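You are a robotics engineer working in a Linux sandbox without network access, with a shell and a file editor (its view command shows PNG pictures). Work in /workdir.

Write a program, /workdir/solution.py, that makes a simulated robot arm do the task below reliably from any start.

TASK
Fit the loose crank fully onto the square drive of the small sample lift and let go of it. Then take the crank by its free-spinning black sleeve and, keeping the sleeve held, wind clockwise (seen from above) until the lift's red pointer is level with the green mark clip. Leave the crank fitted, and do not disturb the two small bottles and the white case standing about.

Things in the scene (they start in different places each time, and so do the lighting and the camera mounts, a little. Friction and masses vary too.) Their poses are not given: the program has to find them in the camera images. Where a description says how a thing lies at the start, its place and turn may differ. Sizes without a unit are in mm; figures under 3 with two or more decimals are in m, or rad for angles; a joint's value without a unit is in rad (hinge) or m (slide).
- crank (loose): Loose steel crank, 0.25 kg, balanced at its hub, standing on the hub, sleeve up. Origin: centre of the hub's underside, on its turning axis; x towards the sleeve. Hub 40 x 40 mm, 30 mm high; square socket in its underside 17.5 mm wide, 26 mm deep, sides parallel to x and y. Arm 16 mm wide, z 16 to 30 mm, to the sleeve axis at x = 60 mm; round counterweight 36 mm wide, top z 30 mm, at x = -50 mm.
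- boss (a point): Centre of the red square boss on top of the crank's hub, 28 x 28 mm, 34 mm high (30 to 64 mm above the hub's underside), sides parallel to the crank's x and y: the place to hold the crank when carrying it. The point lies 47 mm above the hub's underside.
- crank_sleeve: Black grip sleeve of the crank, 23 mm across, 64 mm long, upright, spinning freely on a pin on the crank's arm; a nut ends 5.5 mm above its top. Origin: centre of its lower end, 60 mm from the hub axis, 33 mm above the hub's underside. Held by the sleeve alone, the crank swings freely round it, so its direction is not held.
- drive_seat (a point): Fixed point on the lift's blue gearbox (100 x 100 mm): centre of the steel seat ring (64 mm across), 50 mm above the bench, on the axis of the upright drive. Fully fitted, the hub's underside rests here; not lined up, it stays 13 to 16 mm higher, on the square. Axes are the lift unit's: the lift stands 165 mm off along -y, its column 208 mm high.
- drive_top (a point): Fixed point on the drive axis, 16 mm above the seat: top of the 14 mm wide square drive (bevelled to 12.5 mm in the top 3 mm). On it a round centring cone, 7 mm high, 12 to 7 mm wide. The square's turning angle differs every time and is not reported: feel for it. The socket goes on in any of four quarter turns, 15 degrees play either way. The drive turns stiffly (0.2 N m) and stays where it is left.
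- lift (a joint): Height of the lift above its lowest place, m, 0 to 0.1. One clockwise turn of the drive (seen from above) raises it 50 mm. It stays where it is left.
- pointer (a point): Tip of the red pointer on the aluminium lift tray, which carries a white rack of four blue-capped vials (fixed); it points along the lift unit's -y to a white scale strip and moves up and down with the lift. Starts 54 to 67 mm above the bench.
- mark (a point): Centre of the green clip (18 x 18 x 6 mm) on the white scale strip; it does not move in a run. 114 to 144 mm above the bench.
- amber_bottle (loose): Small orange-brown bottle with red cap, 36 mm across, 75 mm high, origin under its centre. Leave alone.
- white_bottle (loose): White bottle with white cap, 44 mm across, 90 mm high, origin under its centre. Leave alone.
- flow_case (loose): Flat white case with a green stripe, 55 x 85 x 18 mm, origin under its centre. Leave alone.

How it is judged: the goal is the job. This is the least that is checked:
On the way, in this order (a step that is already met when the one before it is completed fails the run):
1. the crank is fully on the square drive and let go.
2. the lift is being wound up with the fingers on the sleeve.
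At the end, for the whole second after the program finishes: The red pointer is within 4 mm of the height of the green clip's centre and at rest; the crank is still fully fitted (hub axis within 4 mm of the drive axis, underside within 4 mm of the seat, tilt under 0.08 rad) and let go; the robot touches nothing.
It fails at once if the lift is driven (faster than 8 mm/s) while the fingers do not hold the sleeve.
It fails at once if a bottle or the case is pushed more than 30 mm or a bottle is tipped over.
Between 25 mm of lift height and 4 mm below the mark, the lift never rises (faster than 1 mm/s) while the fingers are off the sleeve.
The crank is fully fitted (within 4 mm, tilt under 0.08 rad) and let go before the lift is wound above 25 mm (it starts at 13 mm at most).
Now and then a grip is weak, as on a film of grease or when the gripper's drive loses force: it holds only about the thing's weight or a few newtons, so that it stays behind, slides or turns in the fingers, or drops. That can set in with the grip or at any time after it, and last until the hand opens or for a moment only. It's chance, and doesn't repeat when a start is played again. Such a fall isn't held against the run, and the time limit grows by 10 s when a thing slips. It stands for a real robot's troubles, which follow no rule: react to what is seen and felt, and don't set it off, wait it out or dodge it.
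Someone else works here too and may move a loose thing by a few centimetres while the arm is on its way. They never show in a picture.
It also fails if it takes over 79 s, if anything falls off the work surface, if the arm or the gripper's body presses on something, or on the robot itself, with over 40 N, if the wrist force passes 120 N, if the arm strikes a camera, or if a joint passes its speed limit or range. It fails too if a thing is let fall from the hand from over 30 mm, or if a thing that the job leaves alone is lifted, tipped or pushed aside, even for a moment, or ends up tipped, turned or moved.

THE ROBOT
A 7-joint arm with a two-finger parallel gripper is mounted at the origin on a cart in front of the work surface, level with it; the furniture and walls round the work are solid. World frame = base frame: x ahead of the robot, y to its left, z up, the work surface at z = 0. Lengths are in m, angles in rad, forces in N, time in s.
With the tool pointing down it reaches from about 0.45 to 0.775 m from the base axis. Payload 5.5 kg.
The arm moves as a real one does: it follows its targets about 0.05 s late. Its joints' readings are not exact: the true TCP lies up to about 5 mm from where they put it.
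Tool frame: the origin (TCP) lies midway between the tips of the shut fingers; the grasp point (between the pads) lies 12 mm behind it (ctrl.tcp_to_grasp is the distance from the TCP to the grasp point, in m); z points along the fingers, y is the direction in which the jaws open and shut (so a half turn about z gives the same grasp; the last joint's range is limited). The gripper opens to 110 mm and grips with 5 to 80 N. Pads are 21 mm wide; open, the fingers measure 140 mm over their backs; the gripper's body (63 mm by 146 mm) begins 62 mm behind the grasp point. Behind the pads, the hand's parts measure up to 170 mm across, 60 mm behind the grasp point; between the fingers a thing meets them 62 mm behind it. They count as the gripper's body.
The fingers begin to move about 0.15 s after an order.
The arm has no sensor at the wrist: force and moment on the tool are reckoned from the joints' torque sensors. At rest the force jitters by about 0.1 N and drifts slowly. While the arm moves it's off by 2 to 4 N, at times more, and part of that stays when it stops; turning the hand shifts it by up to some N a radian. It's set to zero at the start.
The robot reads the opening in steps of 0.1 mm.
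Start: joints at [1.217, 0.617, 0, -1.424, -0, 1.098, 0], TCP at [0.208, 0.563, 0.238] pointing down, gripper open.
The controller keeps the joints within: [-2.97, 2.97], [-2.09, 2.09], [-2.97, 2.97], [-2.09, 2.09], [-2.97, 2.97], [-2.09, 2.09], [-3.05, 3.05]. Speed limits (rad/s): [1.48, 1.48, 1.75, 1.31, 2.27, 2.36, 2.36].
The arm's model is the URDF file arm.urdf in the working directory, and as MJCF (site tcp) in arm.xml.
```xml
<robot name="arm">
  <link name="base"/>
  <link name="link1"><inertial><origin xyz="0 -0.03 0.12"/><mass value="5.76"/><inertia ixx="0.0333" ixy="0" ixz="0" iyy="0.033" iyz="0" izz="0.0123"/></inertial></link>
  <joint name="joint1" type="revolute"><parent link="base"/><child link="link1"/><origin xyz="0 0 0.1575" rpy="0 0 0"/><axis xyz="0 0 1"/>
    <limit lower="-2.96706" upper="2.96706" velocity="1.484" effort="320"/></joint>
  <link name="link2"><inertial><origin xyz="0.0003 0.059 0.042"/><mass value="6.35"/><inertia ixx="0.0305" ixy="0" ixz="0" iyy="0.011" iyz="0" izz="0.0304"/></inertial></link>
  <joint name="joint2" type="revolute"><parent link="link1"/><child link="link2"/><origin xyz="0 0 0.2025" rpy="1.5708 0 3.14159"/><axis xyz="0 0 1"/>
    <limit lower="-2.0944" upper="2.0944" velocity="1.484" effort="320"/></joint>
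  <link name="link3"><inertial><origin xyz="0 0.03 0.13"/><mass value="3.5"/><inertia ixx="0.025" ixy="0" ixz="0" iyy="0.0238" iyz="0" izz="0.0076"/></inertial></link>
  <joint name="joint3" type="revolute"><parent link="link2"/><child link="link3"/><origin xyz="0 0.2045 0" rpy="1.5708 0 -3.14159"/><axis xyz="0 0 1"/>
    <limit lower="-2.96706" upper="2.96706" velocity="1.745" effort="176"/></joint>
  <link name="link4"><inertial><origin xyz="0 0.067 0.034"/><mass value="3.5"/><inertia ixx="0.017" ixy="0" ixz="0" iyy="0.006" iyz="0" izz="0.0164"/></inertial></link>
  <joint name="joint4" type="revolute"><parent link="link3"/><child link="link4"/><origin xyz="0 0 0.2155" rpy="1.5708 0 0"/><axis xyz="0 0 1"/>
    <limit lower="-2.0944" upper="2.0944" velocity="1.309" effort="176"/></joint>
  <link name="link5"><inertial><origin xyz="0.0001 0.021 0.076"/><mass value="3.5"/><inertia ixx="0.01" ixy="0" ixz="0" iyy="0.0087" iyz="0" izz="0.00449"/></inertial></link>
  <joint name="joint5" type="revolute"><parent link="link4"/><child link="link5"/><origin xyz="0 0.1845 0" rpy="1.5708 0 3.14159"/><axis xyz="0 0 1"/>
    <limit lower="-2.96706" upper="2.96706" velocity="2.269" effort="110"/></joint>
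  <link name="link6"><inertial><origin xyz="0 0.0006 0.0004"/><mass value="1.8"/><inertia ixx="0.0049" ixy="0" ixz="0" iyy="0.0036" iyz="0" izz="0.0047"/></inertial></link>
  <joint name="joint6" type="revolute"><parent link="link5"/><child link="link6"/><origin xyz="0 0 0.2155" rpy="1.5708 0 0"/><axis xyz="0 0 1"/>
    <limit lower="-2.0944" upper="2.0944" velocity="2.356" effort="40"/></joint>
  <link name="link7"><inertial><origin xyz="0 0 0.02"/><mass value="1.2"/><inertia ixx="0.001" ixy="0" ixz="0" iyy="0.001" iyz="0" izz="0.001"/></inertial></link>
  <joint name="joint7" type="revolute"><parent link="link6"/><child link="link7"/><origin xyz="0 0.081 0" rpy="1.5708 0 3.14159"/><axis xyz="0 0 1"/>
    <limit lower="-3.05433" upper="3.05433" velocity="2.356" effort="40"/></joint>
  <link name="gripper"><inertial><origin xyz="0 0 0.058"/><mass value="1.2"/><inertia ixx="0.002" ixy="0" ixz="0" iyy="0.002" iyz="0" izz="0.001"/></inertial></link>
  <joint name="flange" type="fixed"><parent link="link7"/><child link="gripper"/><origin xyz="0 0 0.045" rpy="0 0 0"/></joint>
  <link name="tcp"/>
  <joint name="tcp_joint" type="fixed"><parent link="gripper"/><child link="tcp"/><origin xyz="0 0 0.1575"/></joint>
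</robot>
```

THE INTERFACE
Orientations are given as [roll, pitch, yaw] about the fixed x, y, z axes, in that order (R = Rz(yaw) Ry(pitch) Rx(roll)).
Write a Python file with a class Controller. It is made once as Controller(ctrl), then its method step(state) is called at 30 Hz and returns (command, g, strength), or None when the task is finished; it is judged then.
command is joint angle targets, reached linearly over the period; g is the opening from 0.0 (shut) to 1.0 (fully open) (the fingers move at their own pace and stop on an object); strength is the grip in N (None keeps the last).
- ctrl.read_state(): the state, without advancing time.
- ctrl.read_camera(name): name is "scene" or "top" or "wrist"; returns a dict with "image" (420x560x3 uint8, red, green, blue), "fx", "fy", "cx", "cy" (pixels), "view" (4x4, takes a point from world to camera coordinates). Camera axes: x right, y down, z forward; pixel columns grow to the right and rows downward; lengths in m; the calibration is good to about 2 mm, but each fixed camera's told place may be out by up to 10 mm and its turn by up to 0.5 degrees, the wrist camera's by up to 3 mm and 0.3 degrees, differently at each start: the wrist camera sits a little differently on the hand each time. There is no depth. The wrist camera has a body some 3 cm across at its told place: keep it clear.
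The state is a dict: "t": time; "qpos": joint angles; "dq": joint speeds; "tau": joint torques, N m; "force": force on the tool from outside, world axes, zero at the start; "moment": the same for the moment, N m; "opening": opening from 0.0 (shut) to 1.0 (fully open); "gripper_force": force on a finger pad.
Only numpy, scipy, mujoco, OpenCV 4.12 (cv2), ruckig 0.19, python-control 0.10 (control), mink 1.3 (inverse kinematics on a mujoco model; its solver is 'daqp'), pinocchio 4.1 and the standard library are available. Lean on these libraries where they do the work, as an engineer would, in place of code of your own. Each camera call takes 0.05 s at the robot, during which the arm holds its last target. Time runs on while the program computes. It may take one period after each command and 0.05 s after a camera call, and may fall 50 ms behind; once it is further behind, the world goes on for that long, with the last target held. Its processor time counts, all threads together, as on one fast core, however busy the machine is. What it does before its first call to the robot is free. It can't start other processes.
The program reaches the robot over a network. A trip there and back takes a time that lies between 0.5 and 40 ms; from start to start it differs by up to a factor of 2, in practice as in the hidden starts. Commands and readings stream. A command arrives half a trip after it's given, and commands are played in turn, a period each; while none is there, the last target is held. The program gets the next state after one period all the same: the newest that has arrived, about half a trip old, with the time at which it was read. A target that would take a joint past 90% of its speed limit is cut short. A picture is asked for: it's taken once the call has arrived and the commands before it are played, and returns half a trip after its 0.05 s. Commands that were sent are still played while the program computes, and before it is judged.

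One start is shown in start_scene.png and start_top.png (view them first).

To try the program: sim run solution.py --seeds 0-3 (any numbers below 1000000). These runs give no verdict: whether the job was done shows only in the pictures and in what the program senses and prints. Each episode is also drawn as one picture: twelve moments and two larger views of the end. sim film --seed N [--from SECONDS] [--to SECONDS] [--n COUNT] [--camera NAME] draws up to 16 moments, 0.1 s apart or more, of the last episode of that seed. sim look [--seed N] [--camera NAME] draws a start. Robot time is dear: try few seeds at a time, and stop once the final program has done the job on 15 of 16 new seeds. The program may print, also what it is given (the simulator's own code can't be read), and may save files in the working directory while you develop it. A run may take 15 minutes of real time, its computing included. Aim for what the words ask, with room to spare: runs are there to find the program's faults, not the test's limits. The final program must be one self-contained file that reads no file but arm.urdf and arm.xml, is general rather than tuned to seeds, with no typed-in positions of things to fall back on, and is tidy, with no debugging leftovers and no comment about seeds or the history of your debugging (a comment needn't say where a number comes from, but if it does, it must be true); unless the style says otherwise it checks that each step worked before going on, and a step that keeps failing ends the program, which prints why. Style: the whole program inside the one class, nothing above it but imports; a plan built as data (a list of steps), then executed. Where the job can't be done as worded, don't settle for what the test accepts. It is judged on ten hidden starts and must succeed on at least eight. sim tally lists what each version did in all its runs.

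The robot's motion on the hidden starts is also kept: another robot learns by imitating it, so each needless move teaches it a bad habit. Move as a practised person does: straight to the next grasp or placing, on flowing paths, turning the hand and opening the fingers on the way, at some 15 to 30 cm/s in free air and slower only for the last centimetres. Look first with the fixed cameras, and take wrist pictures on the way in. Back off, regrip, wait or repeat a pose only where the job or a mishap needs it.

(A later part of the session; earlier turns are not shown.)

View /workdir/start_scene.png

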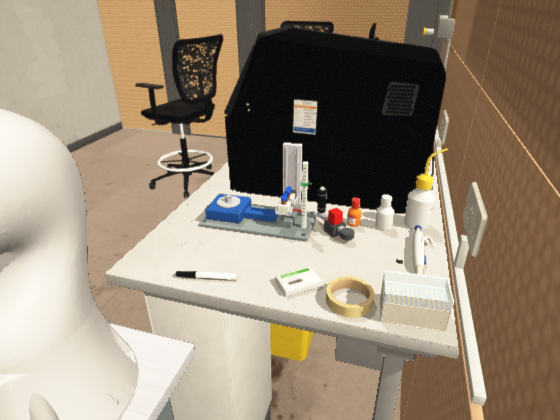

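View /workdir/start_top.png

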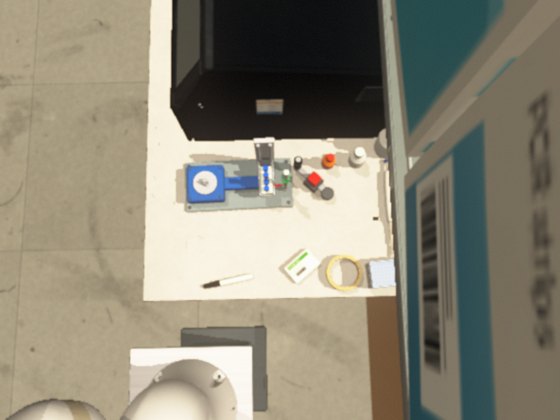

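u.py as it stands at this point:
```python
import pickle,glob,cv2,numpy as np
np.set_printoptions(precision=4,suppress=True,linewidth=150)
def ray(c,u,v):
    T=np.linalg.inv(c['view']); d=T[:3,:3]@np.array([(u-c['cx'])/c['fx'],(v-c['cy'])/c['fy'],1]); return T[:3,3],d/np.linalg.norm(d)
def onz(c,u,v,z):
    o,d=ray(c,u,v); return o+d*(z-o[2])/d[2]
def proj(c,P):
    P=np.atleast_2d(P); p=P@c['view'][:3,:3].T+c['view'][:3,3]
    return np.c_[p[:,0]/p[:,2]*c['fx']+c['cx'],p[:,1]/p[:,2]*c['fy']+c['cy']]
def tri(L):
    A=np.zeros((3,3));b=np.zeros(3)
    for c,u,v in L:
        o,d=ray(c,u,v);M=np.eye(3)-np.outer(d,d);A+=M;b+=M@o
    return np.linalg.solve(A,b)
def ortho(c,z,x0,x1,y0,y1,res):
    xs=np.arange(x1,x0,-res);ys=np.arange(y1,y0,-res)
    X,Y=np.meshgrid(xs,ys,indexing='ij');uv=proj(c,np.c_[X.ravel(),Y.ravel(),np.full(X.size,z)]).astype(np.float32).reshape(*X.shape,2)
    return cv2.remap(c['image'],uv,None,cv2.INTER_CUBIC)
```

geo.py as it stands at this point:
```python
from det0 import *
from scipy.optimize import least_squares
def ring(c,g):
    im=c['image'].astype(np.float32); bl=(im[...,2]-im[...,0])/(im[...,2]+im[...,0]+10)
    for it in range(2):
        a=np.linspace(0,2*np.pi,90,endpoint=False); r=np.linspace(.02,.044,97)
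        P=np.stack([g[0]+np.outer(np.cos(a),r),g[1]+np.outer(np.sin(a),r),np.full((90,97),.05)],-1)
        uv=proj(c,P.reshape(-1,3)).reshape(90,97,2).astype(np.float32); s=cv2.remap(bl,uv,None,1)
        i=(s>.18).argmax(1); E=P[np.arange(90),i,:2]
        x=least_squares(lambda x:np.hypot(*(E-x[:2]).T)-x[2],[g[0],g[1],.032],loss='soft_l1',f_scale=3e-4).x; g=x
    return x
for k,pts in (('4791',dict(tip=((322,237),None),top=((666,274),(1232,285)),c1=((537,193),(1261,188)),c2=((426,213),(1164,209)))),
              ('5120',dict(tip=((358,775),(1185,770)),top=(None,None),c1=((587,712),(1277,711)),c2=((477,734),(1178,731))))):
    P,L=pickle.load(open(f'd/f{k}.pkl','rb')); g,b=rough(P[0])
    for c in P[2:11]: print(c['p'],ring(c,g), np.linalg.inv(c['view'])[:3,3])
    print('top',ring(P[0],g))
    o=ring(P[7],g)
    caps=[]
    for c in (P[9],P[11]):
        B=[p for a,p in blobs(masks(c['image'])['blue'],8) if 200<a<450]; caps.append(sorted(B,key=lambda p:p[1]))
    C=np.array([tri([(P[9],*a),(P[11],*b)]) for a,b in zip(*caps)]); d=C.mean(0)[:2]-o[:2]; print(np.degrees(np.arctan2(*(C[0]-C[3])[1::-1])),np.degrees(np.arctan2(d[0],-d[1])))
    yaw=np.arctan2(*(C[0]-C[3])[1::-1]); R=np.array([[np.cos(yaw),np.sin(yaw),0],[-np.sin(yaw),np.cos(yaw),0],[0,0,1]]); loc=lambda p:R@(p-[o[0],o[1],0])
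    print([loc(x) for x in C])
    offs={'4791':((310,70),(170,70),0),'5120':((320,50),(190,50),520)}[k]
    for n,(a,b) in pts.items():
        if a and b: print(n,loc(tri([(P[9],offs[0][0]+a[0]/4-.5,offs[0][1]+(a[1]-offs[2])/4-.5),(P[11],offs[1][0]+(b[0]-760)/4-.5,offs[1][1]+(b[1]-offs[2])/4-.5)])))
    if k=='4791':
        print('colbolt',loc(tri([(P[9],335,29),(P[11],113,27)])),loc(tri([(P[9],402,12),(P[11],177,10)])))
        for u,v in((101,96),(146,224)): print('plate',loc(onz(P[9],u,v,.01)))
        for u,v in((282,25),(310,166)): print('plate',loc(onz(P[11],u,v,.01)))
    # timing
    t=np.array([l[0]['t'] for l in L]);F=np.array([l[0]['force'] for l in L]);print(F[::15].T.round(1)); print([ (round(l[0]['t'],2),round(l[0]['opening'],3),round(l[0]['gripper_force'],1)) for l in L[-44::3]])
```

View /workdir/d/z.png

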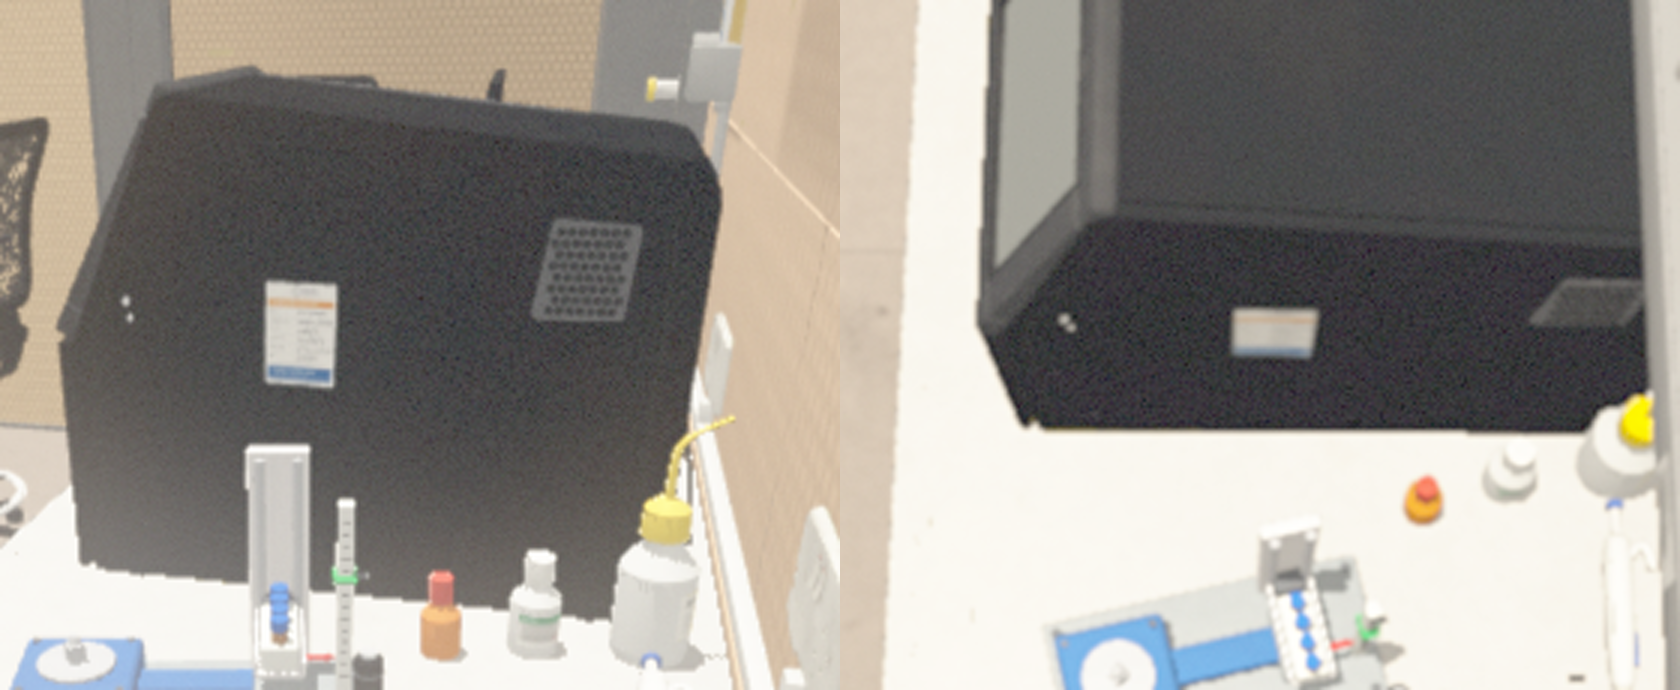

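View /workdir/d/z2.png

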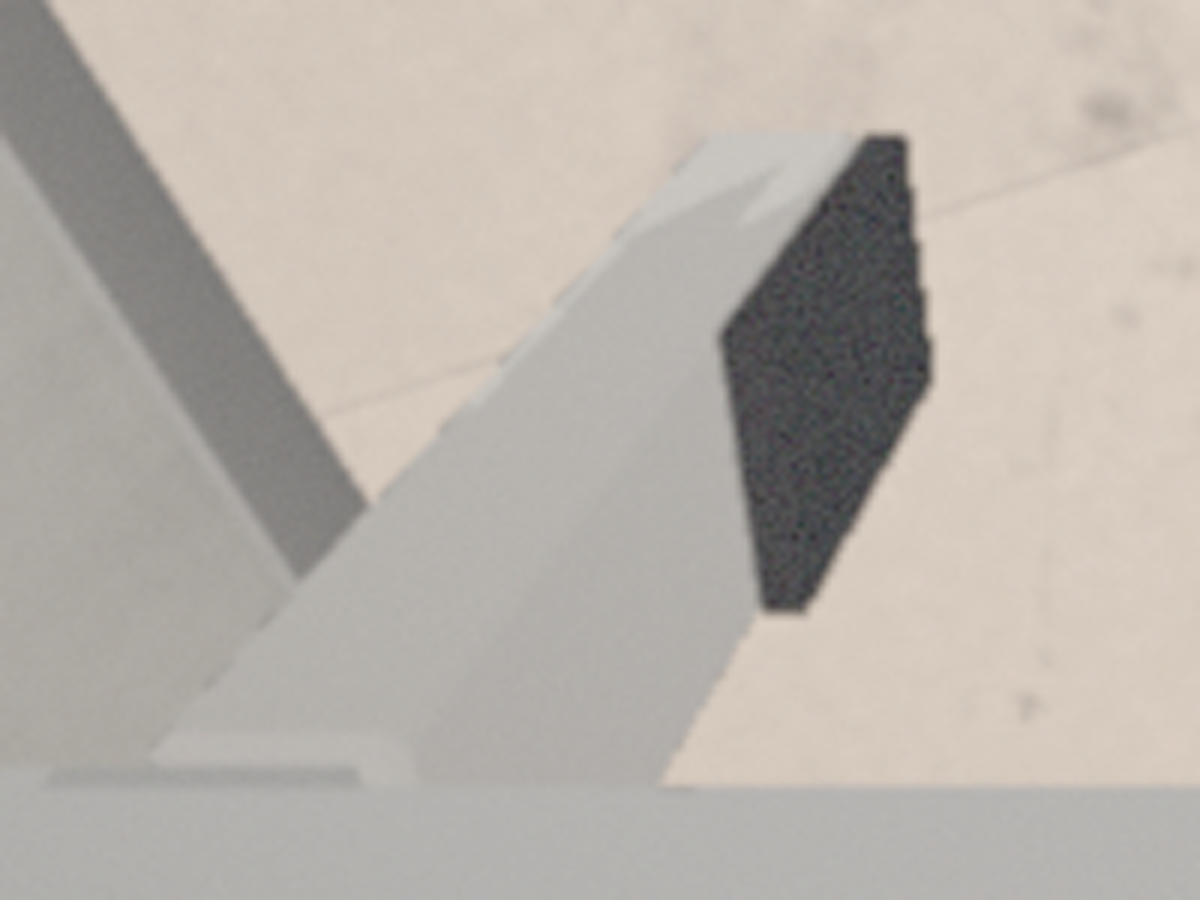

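```bash
cd /workdir; cat > v1.py <<'E'
from u import *
import itertools,time
from scipy.optimize import least_squares
d=pickle.load(open('d/g16582346.pkl','rb'))
for n,a,b in (('label',(266,282),(1232,310)),('labelb',(333,386),(1313,357)),('dot',(126,301),(1064,320)),('top',(155,100),(1092,218)),('foot',(82,563),(1025,425)),('nose',(62,335),(982,322))):
    print(n,tri([(d['scene'],200+a[0]/3-.33,a[1]/3-.33),(d['top'],140+(b[0]-840)/3-.33,b[1]/3-.33)]))
import mujoco
m=mujoco.MjModel.from_xml_path('arm.xml');D=mujoco.MjData(m)
def box(lo,hi): return np.array(list(itertools.product(*zip(lo,hi))))
def outline(uv):
    h=uv[cv2.convexHull(uv.astype(np.float32),returnPoints=False)[:,0]]
    e=np.roll(h,-1,0)-h; n=np.c_[e[:,1],-e[:,0]]/np.linalg.norm(e,axis=1)[:,None]
    return h,e,n
def fit(ch,model,x,reach,sig):
    x0=np.array(x,float);x=x0
    for r in reach:
        found=[]
        for uv in model(x):
            h,e,n=outline(uv); L=np.linalg.norm(e,axis=1); S=np.r_[0,np.cumsum(L)]; s=np.linspace(0,S[-1],60,endpoint=False); i=np.searchsorted(S,s,'right')-1
            p=h[i]+e[i]*((s-S[i])/L[i])[:,None]; o=np.arange(-r-1,r+1.01,.5)
            v=cv2.remap(ch,(p[:,None]+n[i][:,None]*o[None,:,None]).astype(np.float32),None,1)
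            g=v[:,:-2]-v[:,2:]; k=g[:,1:-1].argmax(1)+1; a,b,c=(g[np.arange(60),k+j] for j in(-1,0,1))
            off=o[k+1]+.5*np.clip(.5*(a-c)/np.minimum(a-2*b+c,-1e-6),-1,1)
            found.append(p+n[i]*off[:,None])
        def res(x):
            out=[]
            for uv,p in zip(model(x),found):
                h,e,n=outline(uv); out.append((p@n.T-(h*n).sum(1)).max(1))
            return np.concatenate(out+[(x-x0)/sig])
        R=least_squares(res,x,loss='cauchy',f_scale=max(.5,r/6),x_scale=sig,max_nfev=10,diff_step=None,xtol=1e-3);x=R.x
    return x,np.mean(abs(R.fun)<1)
X=[]
for f in sorted(glob.glob('d/g*.pkl')):
    d=pickle.load(open(f,'rb'));c=dict(d['wrist']);D.qpos[:]=d['st']['qpos'];mujoco.mj_kinematics(m,D)
    T=np.eye(4);T[:3,:3]=D.site_xmat[0].reshape(3,3);T[:3,3]=D.site_xpos[0];c['view']=c['view']@T
    ch=-np.log(c['image'].astype(np.float32).sum(2)+120)
    t=time.time()
    mod=lambda x:[proj(c,box((-x[3],s*.055,x[4]),(x[3],s*(.055+x[5]),0))-x[:3]) for s in(-1,1)]
    x,q=fit(ch,mod,[0,0,0,.0105,-.025,.003],(10,4,2),np.array([.003]*6));X.append(x);print((x*1e3).round(2),q,round(time.time()-t,3))
print(np.mean(X,0)*1e3,np.std(X,0)*1e3)
E
python v1.py
```

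```text
label [ 0.7155 -0.1953  0.3055]
labelb [ 0.7115 -0.258   0.2175]
dot [ 0.7153 -0.0658  0.2858]
top [ 0.7182 -0.1033  0.4518]
foot [0.7214 0.0039 0.0155]
nose [0.728  0.0046 0.2494]
[ -0.31  -3.65   1.16  10.2  -25.97   2.77] 0.9920634920634921 0.12
[  1.17  -1.59   2.16  10.22 -25.89   2.6 ] 1.0 0.064
[ -1.28  -1.28   0.7   10.13 -25.82   2.63] 1.0 0.071
[ -0.58  -0.73   1.81  10.25 -25.93   2.58] 1.0 0.051
[  1.35  -1.6   -1.59  10.28 -26.     2.71] 1.0 0.081
[  3.    -0.98  -0.36  10.2  -25.85   2.64] 1.0 0.091
[  0.93  -0.75   3.13  10.2  -25.89   2.62] 0.9920634920634921 0.079
[  0.9   -2.44   1.68  10.18 -25.79   2.65] 1.0 0.09
[ -1.48  -0.79   0.11  10.15 -25.74   2.65] 1.0 0.05
[  1.03  -3.51   0.53  11.47 -29.97  -0.34] 0.9285714285714286 0.067
[  0.9   -0.45   1.4   10.34 -26.18   2.72] 1.0 0.048
[  0.22  -2.73   1.62  10.16 -25.81   2.66] 0.9841269841269841 0.052
[  0.85  -0.16   2.05  10.28 -25.95   2.72] 1.0 0.055
[ -0.39  -0.98   1.12  10.32 -26.14   2.71] 1.0 0.059
[  1.96  -1.92   2.79  10.19 -25.77   2.66] 1.0 0.051
[  1.41  -4.4    2.41  10.36 -26.35   2.69] 0.9841269841269841 0.069
[ -0.73  -1.27   3.    10.22 -25.81   2.67] 0.9920634920634921 0.047
[ -0.65  -2.19   2.19  10.38 -26.29   2.73] 1.0 0.054
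[  2.69  -2.19   2.77  10.16 -25.69   2.73] 1.0 0.052
[  2.78  -3.21   3.8   10.83 -28.1   -1.28] 0.8968253968253969 0.08
[  1.05  -1.55   1.84  10.29 -26.07   2.69] 1.0 0.062
[  1.94  -1.57   1.65  10.22 -25.95   2.6 ] 1.0 0.064
[ -0.17  -1.25   0.04  10.17 -25.79   2.64] 1.0 0.061
[  0.39  -1.39   3.45  10.19 -25.95   2.59] 0.9920634920634921 0.058
[  3.11  -3.93  -0.16  10.12 -25.7    2.73] 0.9841269841269841 0.095
[  1.01  -3.5    1.22  11.58 -24.92   0.31] 0.8571428571428571 0.091
[ -1.3   -2.35   1.87  10.23 -25.9    2.59] 1.0 0.067
[  1.04   0.12  -0.06  10.18 -25.74   2.64] 1.0 0.045
[  2.25  -2.97  -0.31  10.22 -26.02   2.55] 1.0 0.058
[ -0.64  -1.34   2.35  10.18 -25.82   2.66] 0.9841269841269841 0.059
[ -0.73  -1.63  -0.25  10.25 -26.03   2.54] 1.0 0.056
[  2.41   0.45   1.21  10.16 -25.65   2.73] 1.0 0.056
[  0.7539  -1.8036   1.4165  10.3219 -26.0773   2.369 ] [1.3082 1.1865 1.2598 0.3344 0.8335 0.9265]
```

```bash
cd /workdir; cat > solution.py <<'E'
import itertools

import cv2
import mink
import mujoco
import numpy as np
from ruckig import InputParameter, OutputParameter, Result, Ruckig
from scipy.optimize import least_squares
from scipy.spatial.transform import Rotation


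class Controller:
    """Fits the crank onto the lift's drive, then winds the pointer up to the mark.

    The hand always points down, so its pose is [x, y, z, heading]: the TCP and the direction
    from the TCP to the wrist camera. The jaws move across the heading. The crank's pose is
    its origin and the direction of its sleeve. Units are m, rad, N and s.
    """

    DT = 1 / 30
    LAG = 0.05                  # of the arm behind its targets
    FULL_OPENING = 0.110
    ATTEMPTS = 4                # per step

    # Crank, in its own frame
    BOSS = ((-0.014, -0.014, 0.030), (0.014, 0.014, 0.064))
    BOSS_HEIGHT, BOSS_WIDTH = 0.047, 0.028
    THROW, SLEEVE_WIDTH, SLEEVE_TOP = 0.060, 0.023, 0.1025
    SLEEVE_HOLD = 0.078         # height of the grasp point on the sleeve
    PLAY = np.radians(15)

    # Lift unit, in its own frame: origin on the bench under the drive axis
    SEAT, SEAT_RADIUS, SQUARE_TOP, CONE_TOP = 0.050, 0.032, 0.016, 0.023
    GEARBOX = ((-0.050, -0.050, 0.010), (0.050, 0.050, 0.048))
    COLUMN = ((0.040, -0.188, 0.0), (0.068, -0.142, 0.208))
    TRAY = ((-0.050, -0.185, 0.0), (0.040, -0.145, 0.125))
    VIALS = ((-0.042, -0.173, 0.0), (0.028, -0.157, 0.190))     # at their highest
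    STRIP = ((-0.025, -0.221, 0.0), (-0.013, -0.209, 0.195))
    MARK_XY, POINTER_Y = (-0.019, -0.215), -0.195
    RISE_PER_RAD = 0.050 / (2 * np.pi)

    # Motion
    FREE_SPEED, ACCEL, JERK = 0.28, 0.7, 5.0
    TURN_RADIUS = 0.16          # path length that one radian of heading counts for
    WIND_SPEED, TWIST_SPEED = 1.8, 0.6
    CLEAR_HEIGHT = 0.235        # what passes over the lift stays above this
    BOSS_GRIP, SLEEVE_GRIP, JAW_GAP = 45.0, 45.0, 0.046

    def __init__(self, ctrl):
        self.ctrl = ctrl
        self.model = mujoco.MjModel.from_xml_path("arm.xml")
        self.model.jnt_range[:] *= 0.994
        self.arm = mink.Configuration(self.model)
        self.probe = mink.Configuration(self.model)
        self.tool_task = mink.FrameTask("tcp", "site", position_cost=1.0, orientation_cost=0.1)
        self.elbow_task = mink.PostureTask(self.model, cost=[0, 0, 0.05, 0, 0, 0, 0])
        self.elbow_task.set_target(np.zeros(7))
        self.limits = [mink.ConfigurationLimit(self.model)]

        # Each step: name, action, and the step to go to if it fails. An action is a generator
        # that yields once per period and returns None, or the reason why it failed.
        self.plan = [
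            ("survey", self.survey, "survey"),
            ("reach", self.reach_over_lift, "find crank"),
            ("pick", self.pick_crank, "find crank"),
            ("carry", self.carry_crank, "find crank"),
            ("fit", self.fit_crank, "find crank"),
            ("let go", self.let_go_of_boss, "find crank"),
            ("take sleeve", self.take_sleeve, "find sleeve"),
            ("wind", self.wind, "find sleeve"),
            ("withdraw", self.withdraw, "withdraw"),
        ]
        # Taken only after a failure: name, action, and the step at which the plan goes on.
        self.remedies = [
            ("find crank", self.find_crank_again, "pick"),
            ("find sleeve", self.find_sleeve_again, "take sleeve"),
        ]

        self.state = ctrl.read_state()
        self.arm.update(self.state["qpos"])
        self.pose = self.measured_pose()
        self.velocity = np.zeros(4)
        self.gap, self.grip = self.FULL_OPENING, self.BOSS_GRIP
        self.mount_error = np.zeros(3)
        self.job = self.execute()

    # ------------------------------------------------------------------ running the plan

    def step(self, state):
        self.state = state
        try:
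            next(self.job)
        except StopIteration:
            return None
        return self.solve_joints(), self.gap / self.FULL_OPENING, self.grip

    def execute(self):
        names = [name for name, _, _ in self.plan]
        remedies = {name: (action, then) for name, action, then in self.remedies}
        failures = dict.fromkeys(names, 0)
        index = 0
        while index < len(self.plan):
            name, action, instead = self.plan[index]
            problem = yield from action()
            if problem is None:
                index += 1
                continue
            print(f"{self.state['t']:.1f} s: '{name}' failed: {problem}")
            yield from self.halt()
            failures[name] += 1
            if failures[name] >= self.ATTEMPTS:
                print(f"Giving up: '{name}' keeps failing.")
                return
            if instead in remedies:
                remedy, instead = remedies[instead]
                problem = yield from remedy()
                if problem is not None:
                    print(f"Giving up: {problem}.")
                    return
            index = names.index(instead)
        print(f"{self.state['t']:.1f} s: done, pointer {-1000 * self.shortfall:+.1f} mm from the mark.")

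    # ------------------------------------------------------------------ geometry

    @staticmethod
    def wrap(angle, period=2 * np.pi):
        return (angle + period / 2) % period - period / 2

    @staticmethod
    def along(angle):
        return np.array([np.cos(angle), np.sin(angle), 0.0, 0.0])

    @staticmethod
    def corners(box):
        return np.array(list(itertools.product(*zip(*box))))

    @staticmethod
    def place(points, pose):
        """Takes points from the upright frame at [x, y, z, turn] to the world."""
        c, s = np.cos(pose[3]), np.sin(pose[3])
        return np.asarray(points) @ np.array([[c, s, 0], [-s, c, 0], [0, 0, 1]]) + pose[:3]

    @staticmethod
    def localise(points, pose):
        """Takes points from the world to the upright frame at [x, y, z, turn]."""
        c, s = np.cos(pose[3]), np.sin(pose[3])
        return (np.asarray(points) - pose[:3]) @ np.array([[c, -s, 0], [s, c, 0], [0, 0, 1]])

    @staticmethod
    def circle(radius, z, count=24):
        a = np.linspace(0, 2 * np.pi, count, endpoint=False)
        return np.c_[radius * np.cos(a), radius * np.sin(a), np.full(count, z)]

    @staticmethod
    def patch(x0, x1, half_width, z, spacing=0.008):
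        xs = np.linspace(x0, x1, int((x1 - x0) / spacing) + 2)
        ys = np.linspace(-half_width, half_width, int(2 * half_width / spacing) + 2)
        return np.array(list(itertools.product(xs, ys, [z])))

    # ------------------------------------------------------------------ pictures

    def look(self, camera):
        shot = dict(self.ctrl.read_camera(camera))
        shot["view"] = np.array(shot["view"])
        if camera == "wrist":
            shot["view"][:3, 3] -= self.mount_error
        return shot

    @staticmethod
    def project(shot, points):
        p = np.asarray(points) @ shot["view"][:3, :3].T + shot["view"][:3, 3]
        return p[..., :2] / p[..., 2:] * [shot["fx"], shot["fy"]] + [shot["cx"], shot["cy"]]

    @staticmethod
    def rays(shot, pixels):
        """The camera's position and the directions of the given pixels, in the world."""
        xy = (np.asarray(pixels, float) - [shot["cx"], shot["cy"]]) / [shot["fx"], shot["fy"]]
        turn = shot["view"][:3, :3]
        return -shot["view"][:3, 3] @ turn, xy @ turn[:2] + turn[2]

    def at_height(self, shot, pixel, z):
        eye, ray = self.rays(shot, pixel)
        return eye + ray * (z - eye[2]) / ray[2]

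    @staticmethod
    def sample(channel, pixels):
        return cv2.remap(channel, pixels.astype(np.float32), None, cv2.INTER_LINEAR,
                         borderMode=cv2.BORDER_REPLICATE)

    @staticmethod
    def tint(shot, colour):
        """How far one colour stands out over the other two; much the same in light and shade."""
        r, g, b = cv2.split(shot["image"].astype(np.float32))
        if colour == "red":
            return (r - g - abs(g - b)) / (r + 25)
        return (b - r) / (b + 25)

    @staticmethod
    def brightness(shot):
        return np.log(cv2.cvtColor(shot["image"], cv2.COLOR_RGB2GRAY).astype(np.float32) + 40)

    @staticmethod
    def outline(pixels):
        """Corners, sides and outward normals of the convex hull of some pixels."""
        hull = pixels[cv2.convexHull(pixels.astype(np.float32), returnPoints=False)[:, 0]]
        sides = np.concatenate([hull[1:], hull[:1]]) - hull
        return hull, sides, sides[:, ::-1] * [1, -1] / np.hypot(*sides.T)[:, None]

    def find_edges(self, channel, pixels, reach, count=64):
        """Points near the outline of `pixels` where `channel` falls most steeply outwards."""
        hull, sides, normals = self.outline(pixels)
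        run = np.r_[0, np.cumsum(np.hypot(*sides.T))]
        s = np.linspace(0, run[-1], count, endpoint=False)
        i = np.searchsorted(run, s, "right") - 1
        base = hull[i] + sides[i] * ((s - run[i]) / np.diff(run)[i])[:, None]
        steps = np.arange(-reach - 1, reach + 1.1, 0.5)
        profile = self.sample(channel, base[:, None] + normals[i, None] * steps[:, None])
        fall = profile[:, :-2] - profile[:, 2:]
        k = fall[:, 1:-1].argmax(1) + 1
        a, b, c = (fall[np.arange(count), k + j] for j in (-1, 0, 1))
        offset = steps[k + 1] + np.clip(0.25 * (a - c) / np.minimum(a - 2 * b + c, -1e-6), -0.5, 0.5)
        return (base + normals[i] * offset[:, None])[b > 0.06]

    def fit_outlines(self, shot, channel, bodies, guess, spread, reaches):
        """Fits the silhouettes of the convex `bodies(x)` to the edges in `channel`.

        Returns x and the share of the outline that lies on an edge.
        """
        guess, spread = np.array(guess, float), np.array(spread, float)
        scaled = np.zeros(len(guess))

        def misfit(scaled, edges):
            gaps = []
            for body, points in zip(bodies(guess + spread * scaled), edges):
                hull, _, normals = self.outline(self.project(shot, body))
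                gaps.append((points @ normals.T - (hull * normals).sum(1)).max(1))
            return np.concatenate(gaps + [0.5 * scaled])

        for reach in reaches:
            edges = [self.find_edges(channel, self.project(shot, body), reach)
                     for body in bodies(guess + spread * scaled)]
            fit = least_squares(misfit, scaled, args=(edges,), loss="cauchy",
                                f_scale=max(0.5, reach / 6), max_nfev=6, ftol=1e-3)
            scaled = fit.x
        return guess + spread * scaled, np.sum(abs(fit.fun[:-len(guess)]) < 1.2) / (64 * len(edges))

    # ------------------------------------------------------------------ finding things

    def calibrate_wrist_camera(self):
        """Finds how the camera sits on the hand from where the open pads show."""
        shot = self.look("wrist")
        half = self.opening() / 2
        pads = [self.place(self.corners(((-0.0102, side * half, 0.0), (0.0102, side * (half + 0.0027), 0.026))),
                           self.measured_pose()) for side in (-1, 1)]
        shift, share = self.fit_outlines(shot, -self.brightness(shot), lambda x: [pad - x for pad in pads],
                                         np.zeros(3), [0.003] * 3, (10, 4, 2))
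        if share > 0.5:
            self.mount_error += shot["view"][:3, :3] @ shift
        return share > 0.5

    def spot_lift(self, shot):
        """The lift unit's pose in the top picture: a seat ring in a blue square, with a blue duct."""
        blue = self.tint(shot, "blue")
        contours, tree = cv2.findContours(np.uint8(blue > 0.25), cv2.RETR_CCOMP, cv2.CHAIN_APPROX_NONE)
        best = (0.9, None)
        for contour, links in zip(contours, tree[0] if contours else []):
            if links[3] < 0 or len(contour) < 30:
                continue
            centre = np.r_[self.at_height(shot, contour[:, 0].mean(0), self.SEAT)[:2], 0, 0]
            collar = self.project(shot, self.place(self.circle(0.042, self.SEAT), centre))
            best = max(best, (np.mean(self.sample(blue, collar[None]) > 0.25), centre), key=lambda b: b[0])
        lift = best[1]
        if lift is None:
            return None
        duct = [[x, y, 0.035] for x in (-0.012, 0, 0.012) for y in (-0.08, -0.10, -0.12)]
        turns = np.radians(np.arange(-180, 180, 2))
        ducts = np.array([self.place(duct, lift + [0, 0, 0, turn]) for turn in turns])
        lift[3] = turns[self.sample(blue, self.project(shot, ducts)).sum(1).argmax()]
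        return self.measure_lift(shot, lift, (3, 2))

    def measure_lift(self, shot, guess, reaches):
        blue = self.tint(shot, "blue")
        ring, gearbox = self.circle(self.SEAT_RADIUS, self.SEAT, 48), self.corners(self.GEARBOX)
        xy, share = self.fit_outlines(shot, -blue, lambda x: [ring + [*x, 0]], guess[:2], [0.01] * 2, reaches)
        turn, _ = self.fit_outlines(shot, blue, lambda x: [self.place(gearbox, np.r_[xy, 0, x])],
                                    guess[3:], [0.05], reaches[-2:-1])
        return np.r_[xy, 0, turn] if share > 0.6 else None

    def measure_square(self, shot):
        """The turn at which the square's edges best match the picture: where feeling for it starts."""
        light = self.brightness(shot)
        eye, _ = self.rays(shot, [0, 0])
        turns = np.radians(np.arange(0, 360, 3))
        edges = np.array([[half, half * f, self.SEAT + z] for half, z in ((0.00625, 0.016), (0.007, 0.013), (0.007, 0))
                          for f in np.linspace(-0.9, 0.9, 9)])
        points = np.array([self.place(edges, np.r_[self.lift[:3], turn]) for turn in turns])
        outward = np.c_[np.cos(turns), np.sin(turns), 0 * turns]
        inner, outer = (self.sample(light, self.project(shot, points + d * outward[:, None])) for d in (-6e-4, 6e-4))
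        contrast = (outer - inner).reshape(len(turns), 3, -1)
        score = np.sqrt(abs(np.median(contrast, axis=2)))
        score[outward @ (eye - self.lift[:3]) < 0.007, 2] = 0      # the foot of a face turned away is hidden
        score = score.sum(1).reshape(4, -1).sum(0)
        return turns[(np.roll(score, 1) + 2 * score + np.roll(score, -1)).argmax()]

    def spot_wall(self, shot):
        """How far ahead the black instrument behind the lift begins."""
        xs = self.lift[0] + np.arange(0.08, 0.35, 0.002)
        points = np.array([[[x, self.lift[1] - dy, 0.015] for x in xs] for dy in (0.07, 0.10, 0.27)])
        light = np.median(self.sample(self.brightness(shot), self.project(shot, points)), axis=0)
        return xs[np.argmin(np.cumsum(light[::-1] - (light.max() + light.min()) / 2)[::-1])] - 0.004

    def spot_crank(self, shot, z=0.0):
        """The upright crank's rough pose: a red boss between a dark counterweight and a black sleeve."""
        light = self.brightness(shot)
        _, _, stats, centres = cv2.connectedComponentsWithStats(np.uint8(self.tint(shot, "red") > 0.35))
        weight = self.circle(0.011, 0.030, 8) - [0.050, 0, 0]
        sleeve = [[self.THROW, 0, h] for h in np.linspace(0.040, 0.075, 8)]
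        turns = np.radians(np.arange(0, 360, 4))
        parts = np.array([self.place(np.r_[weight, sleeve], np.array([0, 0, 0, turn])) for turn in turns])
        best = (0.35, None)
        for area, centre in zip(stats[1:, 4], centres[1:]):
            if area < 30:
                continue
            origin = self.at_height(shot, centre, z + self.BOSS_HEIGHT) - [0, 0, self.BOSS_HEIGHT]
            size = cv2.contourArea(cv2.convexHull(self.project(shot, self.corners(self.BOSS) + origin).astype(np.float32)))
            if not 0.45 < area / size < 1.7 or origin[0] < 0.25:
                continue
            seen = self.sample(light, self.project(shot, parts + origin))
            score = np.median(seen) - 0.4 * seen[:, :8].mean(1) - 0.6 * seen[:, 8:].mean(1)
            best = max(best, (score.max(), np.r_[origin, turns[score.argmax()]]), key=lambda b: b[0])
        return best[1]

    def measure_boss(self, shot, guess, spread):
        """The crank's [x, y, z, turn, pitch] from the boss's outline, or None if that fits badly."""
        boss = self.corners(self.BOSS)

        def bodies(x):
            return [self.place(boss @ Rotation.from_rotvec([0, x[4], 0]).as_matrix().T, x)]

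        crank, share = self.fit_outlines(shot, self.tint(shot, "red"), bodies, np.r_[guess, 0], spread, (12, 3))
        return crank if share > 0.6 else None

    def measure_shortfall(self, shot):
        """How far the pointer is below the mark in a scene picture, or None if either is hidden."""
        mx, my = self.MARK_XY
        heights = np.arange(0.030, 0.170, 0.001)
        across = np.arange(-0.240, -0.170, 0.001)
        sheet = np.array([[[mx, y, z] for y in across] for z in heights])
        r, g, b = cv2.split(self.sample(shot["image"].astype(np.float32), self.project(shot, self.place(sheet, self.lift))))
        spots = []
        for excess in (g - np.maximum(r, b), r - g - 2 * abs(g - b)):
            peak = cv2.blur(excess, (9, 3))
            row, column = np.unravel_index(peak.argmax(), peak.shape)
            if peak.max() < 25:
                return None
            near = (abs(heights - heights[row])[:, None] < 0.012) & (abs(across - across[column]) < 0.020)
            weights = near * np.clip(excess / peak.max() - 0.25, 0, 0.6)
            spots.append(weights.sum(1) @ heights / weights.sum())
        return spots[0] - self.clip_bias(shot, spots[0]) - spots[1]

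    def clip_bias(self, shot, z):
        """By how much the part of the clip that the strip leaves visible appears above its centre."""
        centre = np.array([*self.MARK_XY, z])
        offsets = np.array(list(itertools.product([0], *[np.arange(-0.016, 0.0161, 0.0005)] * 2)))
        eye = self.localise(self.rays(shot, [0, 0])[0], self.lift)

        def entry(box):
            t = (np.array(box)[:, None] - eye) / (centre + offsets - eye)
            near, far = t.min(0).max(1), t.max(0).min(1)
            return np.where(near < far, near, np.inf)

        half = np.array([0.009, 0.009, 0.003])
        return offsets[entry((centre - half, centre + half)) < entry(self.STRIP), 2].mean()

    def opening(self):
        return self.state["opening"] * self.FULL_OPENING

    def measured_pose(self):
        self.probe.update(self.state["qpos"])
        tool = self.probe.get_transform_frame_to_world("tcp", "site").as_matrix()
        return np.r_[tool[:3, 3], np.arctan2(-tool[1, 0], -tool[0, 0])]

    survey=reach_over_lift=pick_crank=carry_crank=fit_crank=let_go_of_boss=take_sleeve=wind=withdraw=find_crank_again=find_sleeve_again=None
E
cat > tv.py <<'E'
from u import *
import time
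from solution import Controller
class Fake:
    tcp_to_grasp=.0125
    def __init__(s,d): s.d=d
    def read_state(s): return s.d['st']
    def read_camera(s,n): return s.d[n]
if __name__=='__main__':
  I=[]
  for f in sorted(glob.glob('d/g*.pkl')):
    d=pickle.load(open(f,'rb'));C=Controller(Fake(d));t=time.process_time()
    ok=C.calibrate_wrist_camera();top=C.look('top');C.lift=C.spot_lift(top);k=C.spot_crank(top);w=C.spot_wall(top);sf=C.measure_shortfall(C.look('scene'))
    print(ok,(C.mount_error*1e3).round(1),C.lift,round(np.hypot(*C.lift[:2]),3),k,round(w,3),sf and round(sf,4),'ds',np.hypot(*(C.localise(k[:3],C.lift)[:2]-C.MARK_XY)).round(3),round(time.process_time()-t,3))
    im=top['image'].copy()
    for P in (C.place([[0,0,.064],[.06,0,.1]],k),C.place([[0,0,.05],[-.019,-.215,.195]],C.lift)):
        a,b=C.project(top,P).round().astype(int);cv2.line(im,a,b,(0,255,255))
    I.append(im[120:270,140:400])
  cv2.imwrite('d/t.png',np.vstack([np.hstack(I[i:i+4]) for i in range(0,32,4)])[...,::-1])
  for k in ('4791','5120'):
    P,L=pickle.load(open(f'd/f{k}.pkl','rb'));g=C.spot_lift(P[0]);print(g,C.spot_crank(P[0]))
    for c in P[2:11]:
        t=time.process_time();C.lift=C.measure_lift(c,g,(20,5,2));t1=time.process_time();print(c['p'],C.lift,C.lift is not None and np.degrees(C.measure_square(c)),t1-t,time.process_time()-t1)
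    for c in P[11:]:
        t=time.process_time();k=C.spot_crank(c);print(k,k is not None and C.measure_boss(c,k,[.01,.01,.002,.1,.005]),time.process_time()-t)
E
OMP_NUM_THREADS=1 python tv.py
```

View /workdir/d/t.png

```text
True [ 3.6 -0.7  1.1] [ 0.5133 -0.0505  0.      0.2118] 0.516 [ 0.5369 -0.4197 -0.      3.002 ] 0.699 0.0679 ds 0.155 0.13
True [1.6 0.4 2.2] [ 0.5682 -0.0055  0.      0.0834] 0.568 [ 0.4515 -0.3149 -0.      2.7227] 0.71 0.0801 ds 0.149 0.124
True [ 1.3 -1.4  0. ] [ 0.5017  0.0209  0.     -0.285 ] 0.502 [ 0.4871 -0.3495 -0.      0.9076] 0.72 0.0728 ds 0.181 0.13
True [ 0.7 -1.1  1.3] [ 0.4783 -0.0904  0.      0.2191] 0.487 [ 0.4456 -0.3927 -0.      1.5359] 0.714 0.0714 ds 0.107 0.113
True [ 1.6  1.8 -1. ] [ 0.4827  0.0289  0.     -0.3193] 0.484 [ 0.5242 -0.2788 -0.      0.4189] 0.699 0.0603 ds 0.168 0.119
True [1.  2.9 0.4] [ 0.5481  0.0187  0.     -0.2264] 0.548 [ 0.4355 -0.3022 -0.      3.2812] 0.706 0.0695 ds 0.124 0.11
True [ 0.8 -0.1  3. ] [ 0.5197 -0.0069  0.     -0.1675] 0.52 [ 0.5115 -0.3663 -0.      3.7699] 0.708 0.0652 ds 0.158 0.109
True [2.4 0.4 1.6] [ 0.477 -0.019  0.     0.208] 0.477 [ 0.4803 -0.363  -0.      3.9794] 0.711 0.0681 ds 0.132 0.104
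True [ 0.8 -1.4 -0.6] [ 0.486  -0.0687  0.     -0.2508] 0.491 [ 0.5603 -0.3459 -0.      0.9076] 0.696 0.0844 ds 0.164 0.11
True [ 3.5 -0.7 -1. ] [ 0.529   0.0483  0.     -0.2559] 0.531 [ 0.4725 -0.3286 -0.      2.5831] 0.707 0.0564 ds 0.174 0.125
True [0.5 0.4 1.8] [ 0.5942  0.0464  0.     -0.0631] 0.596 [ 0.5513 -0.2948 -0.      1.885 ] 0.72 0.0514 ds 0.128 0.088
True [ 2.7 -0.3  1.4] [ 0.5449 -0.0267  0.      0.1072] 0.546 [ 0.4792 -0.3588 -0.      6.2134] 0.709 0.0595 ds 0.136 0.089
True [0.2 0.2 2.2] [0.5342 0.0173 0.     0.1515] 0.534 [ 0.4864 -0.3876 -0.      0.6981] 0.718 0.0639 ds 0.199 0.08
True [ 1.  -0.8  1.1] [0.5381 0.0465 0.     0.1723] 0.54 [ 0.5916 -0.2514 -0.      0.6283] 0.706 0.0679 ds 0.09 0.092
True [1.9 1.  3. ] [ 0.5014 -0.0007  0.     -0.2769] 0.501 [ 0.5593 -0.2989 -0.      2.3736] 0.709 0.0591 ds 0.166 0.099
True [4.4 0.5 3. ] [ 0.5702  0.0058  0.     -0.3353] 0.57 [ 0.4961 -0.3571 -0.      2.6529] 0.708 0.0539 ds 0.167 0.108
True [ 1.3 -1.6  2.5] [ 0.5352  0.0591  0.     -0.0662] 0.538 [ 0.4667 -0.3835 -0.      2.1642] 0.709 0.0664 ds 0.232 0.134
True [ 2.2 -1.3  2.2] [ 0.5479 -0.0904  0.     -0.1255] 0.555 [ 0.599  -0.3866 -0.      2.0944] 0.702 0.0521 ds 0.129 0.084
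True [2.2 1.7 3.3] [ 0.5131  0.0332  0.     -0.1232] 0.514 [ 0.5593 -0.34   -0.      4.468 ] 0.697 0.0578 ds 0.186 0.091
True [ 3.3 -0.2  0.7] [ 0.554  -0.044   0.      0.1776] 0.556 [ 0.5735 -0.3964 -0.      2.0944] 0.714 0.0757 ds 0.137 0.082
True [1.6 0.4 2.1] [ 0.58   -0.0656  0.      0.0133] 0.584 [ 0.4273 -0.2601 -0.      5.7247] 0.706 0.0563 ds 0.138 0.098
True [1.6 1.3 2. ] [ 0.5571  0.0504  0.     -0.2673] 0.559 [ 0.54   -0.4046 -0.      0.9774] 0.721 0.0797 ds 0.259 0.091
True [ 1.2 -0.2 -0.3] [ 0.5744 -0.0146  0.      0.0379] 0.575 [ 0.5517 -0.3407 -0.      0.4189] 0.708 0.084 ds 0.111 0.107
True [ 1.4 -0.7  3.2] [ 0.5806 -0.0439  0.     -0.1383] 0.582 [ 0.4969 -0.384  -0.      2.5831] 0.709 0.0748 ds 0.134 0.084
True [3.9 3.1 0.6] [ 0.4609  0.058   0.     -0.0832] 0.464 [ 0.5211 -0.2834 -0.      2.3038] 0.699 0.0685 ds 0.161 0.083
True [ 3.5 -0.7  0.8] [ 0.5536  0.0095  0.     -0.1395] 0.554 [ 0.582  -0.2975 -0.      4.3284] 0.696 0.0639 ds 0.124 0.091
True [ 2.4 -1.9  1.1] [ 0.4688  0.04    0.     -0.1165] 0.47 [ 0.4643 -0.2775 -0.      6.0039] 0.697 0.0779 ds 0.113 0.086
True [-0.1  1.  -0. ] [ 0.5227  0.0456  0.     -0.1703] 0.525 [ 0.5706 -0.2798 -0.      2.7925] 0.713 0.0709 ds 0.156 0.094
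True [3.  2.2 0.2] [ 0.5609  0.0281  0.     -0.2719] 0.562 [ 0.5341 -0.3897 -0.      2.0944] 0.707 0.068 ds 0.221 0.097
True [ 1.3 -1.3  1.9] [ 0.5345 -0.0394  0.     -0.1982] 0.536 [ 0.5239 -0.3505 -0.      4.468 ] 0.702 0.055 ds 0.116 0.11
True [ 1.6 -0.7 -0.7] [0.4925 0.0266 0.     0.0309] 0.493 [ 0.5822 -0.2955 -0.      0.6981] 0.697 0.0745 ds 0.148 0.114
True [-0.4  1.9  1.7] [ 0.5896  0.0312  0.     -0.0353] 0.59 [ 0.5308 -0.3029 -0.      5.236 ] 0.722 0.0537 ds 0.124 0.112
[ 0.4783 -0.0904  0.      0.2168] [ 0.4456 -0.3927 -0.      1.5359]
[ 0.4442  0.0474  0.195  -3.1416] [ 0.4685 -0.0913  0.      0.1466] 42.0 0.014633883000000125 0.009399028999999892
[ 0.4392 -0.1051  0.15   -3.1416] [ 0.4694 -0.0915  0.      0.2227] 42.0 0.015142353999999969 0.00953762999999963
[ 0.4392 -0.1051  0.125  -3.1416] [ 0.4695 -0.0915  0.      0.2213] 39.0 0.015067403000000645 0.009431639999999852
[ 0.4392 -0.1051  0.1    -3.1416] [ 0.4695 -0.0917  0.      0.2262] 39.0 0.01594591400000045 0.009841832000000217
[ 0.4392 -0.1051  0.17   -3.1416] [ 0.4694 -0.0914  0.      0.2168] 39.0 0.015083874000000108 0.009619797000000041
[ 0.4392 -0.1051  0.24   -3.1416] [ 0.4693 -0.0911  0.      0.2134] 39.0 0.014555253000000157 0.009415177999999358
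[ 0.4392 -0.1551  0.24   -3.1416] [ 0.4695 -0.0908  0.      0.2102] 36.0 0.01523883299999973 0.009184728000000142
[ 0.4392 -0.2051  0.24   -3.1416] [ 0.4699 -0.0905  0.      0.1808] 39.0 0.015727584000000405 0.00899151799999931
[ 0.4392 -0.2551  0.24   -3.1416] [ 0.4703 -0.0901  0.      0.1696] 36.0 0.015099012999999495 0.009630678000000614
[ 0.4357 -0.3932 -0.      1.3963] [ 0.4329 -0.396  -0.0134  1.4325  0.    ] 0.03173475700000061
[ 0.4361 -0.3929 -0.      1.3963] [ 0.4327 -0.3929 -0.0176  1.4252 -0.0371] 0.03514666199999983
[ 0.4365 -0.3921 -0.      1.3963] [ 0.4338 -0.3915 -0.014   1.453   0.0008] 0.036228540999999836
[ 0.4364 -0.3924 -0.      1.3265] [ 0.4343 -0.3921 -0.0131  1.4361  0.0001] 0.03432078999999977
[ 0.4363 -0.3927 -0.      1.3265] [ 0.4353 -0.3921 -0.0082  1.4317  0.0005] 0.031760477999999814
[ 0.4362 -0.3927 -0.      1.3265] [ 0.4354 -0.392  -0.0077  1.4373  0.0002] 0.03302476899999984
[ 0.5132 -0.0505  0.      0.2116] [ 0.5368 -0.4196 -0.      3.002 ]
[ 0.477   0.0704  0.195  -3.1416] [ 0.5177 -0.0615  0.      0.1823] 78.0 0.015748354000000298 0.00965986799999996
[ 0.472  -0.0592  0.15   -3.1416] [ 0.5186 -0.0613  0.      0.1761] 69.0 0.016608654000000556 0.009907929999999787
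[ 0.472  -0.0592  0.125  -3.1416] [ 0.5187 -0.0614  0.      0.1742] 69.0 0.016111794999999596 0.009742589000000024
[ 0.472  -0.0592  0.1    -3.1416] [ 0.5187 -0.0614  0.      0.171 ] 72.0 0.018549036000000463 0.009758118999999787
[ 0.472  -0.0592  0.17   -3.1416] [ 0.5185 -0.0613  0.      0.1951] 75.0 0.015892134000000446 0.010157527999999694
[ 0.472  -0.0592  0.24   -3.1416] [ 0.5183 -0.0612  0.      0.1912] 78.0 0.018374616999999205 0.00998389900000074
[ 0.472  -0.1092  0.24   -3.1416] [ 0.5186 -0.0611  0.      0.2172] 69.0 0.017641556000000058 0.010008898999999793
[ 0.472  -0.1592  0.24   -3.1416] [ 0.519  -0.0609  0.      0.175 ] 72.0 0.02023570799999952 0.009736999000000246
[ 0.472  -0.2092  0.24   -3.1416] [ 0.5193 -0.0607  0.      0.1634] 75.0 0.01666424399999933 0.00982736899999992
[ 0.5397 -0.4403 -0.      3.1416] [ 0.5394 -0.4404 -0.0148  3.0996 -0.0004] 0.03756829300000053
[ 0.5401 -0.4381 -0.      3.2812] [ 0.5402 -0.4329 -0.0036  3.0751  0.0004] 0.03783037299999936
[ 0.5406 -0.4354 -0.      3.0718] [ 0.5406 -0.4341 -0.0093  3.0899 -0.    ] 0.03486143900000016
[ 0.5401 -0.434  -0.      3.0718] [ 0.5401 -0.4335 -0.0106  3.0827  0.0058] 0.03380701199999958
[ 0.5399 -0.4325 -0.      3.002 ] [ 0.5392 -0.4318 -0.0027  3.0966 -0.0319] 0.03818732600000008
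[ 0.54   -0.4326 -0.      3.002 ] [ 0.5391 -0.4318 -0.0028  3.094  -0.0333] 0.03743384200000044
```

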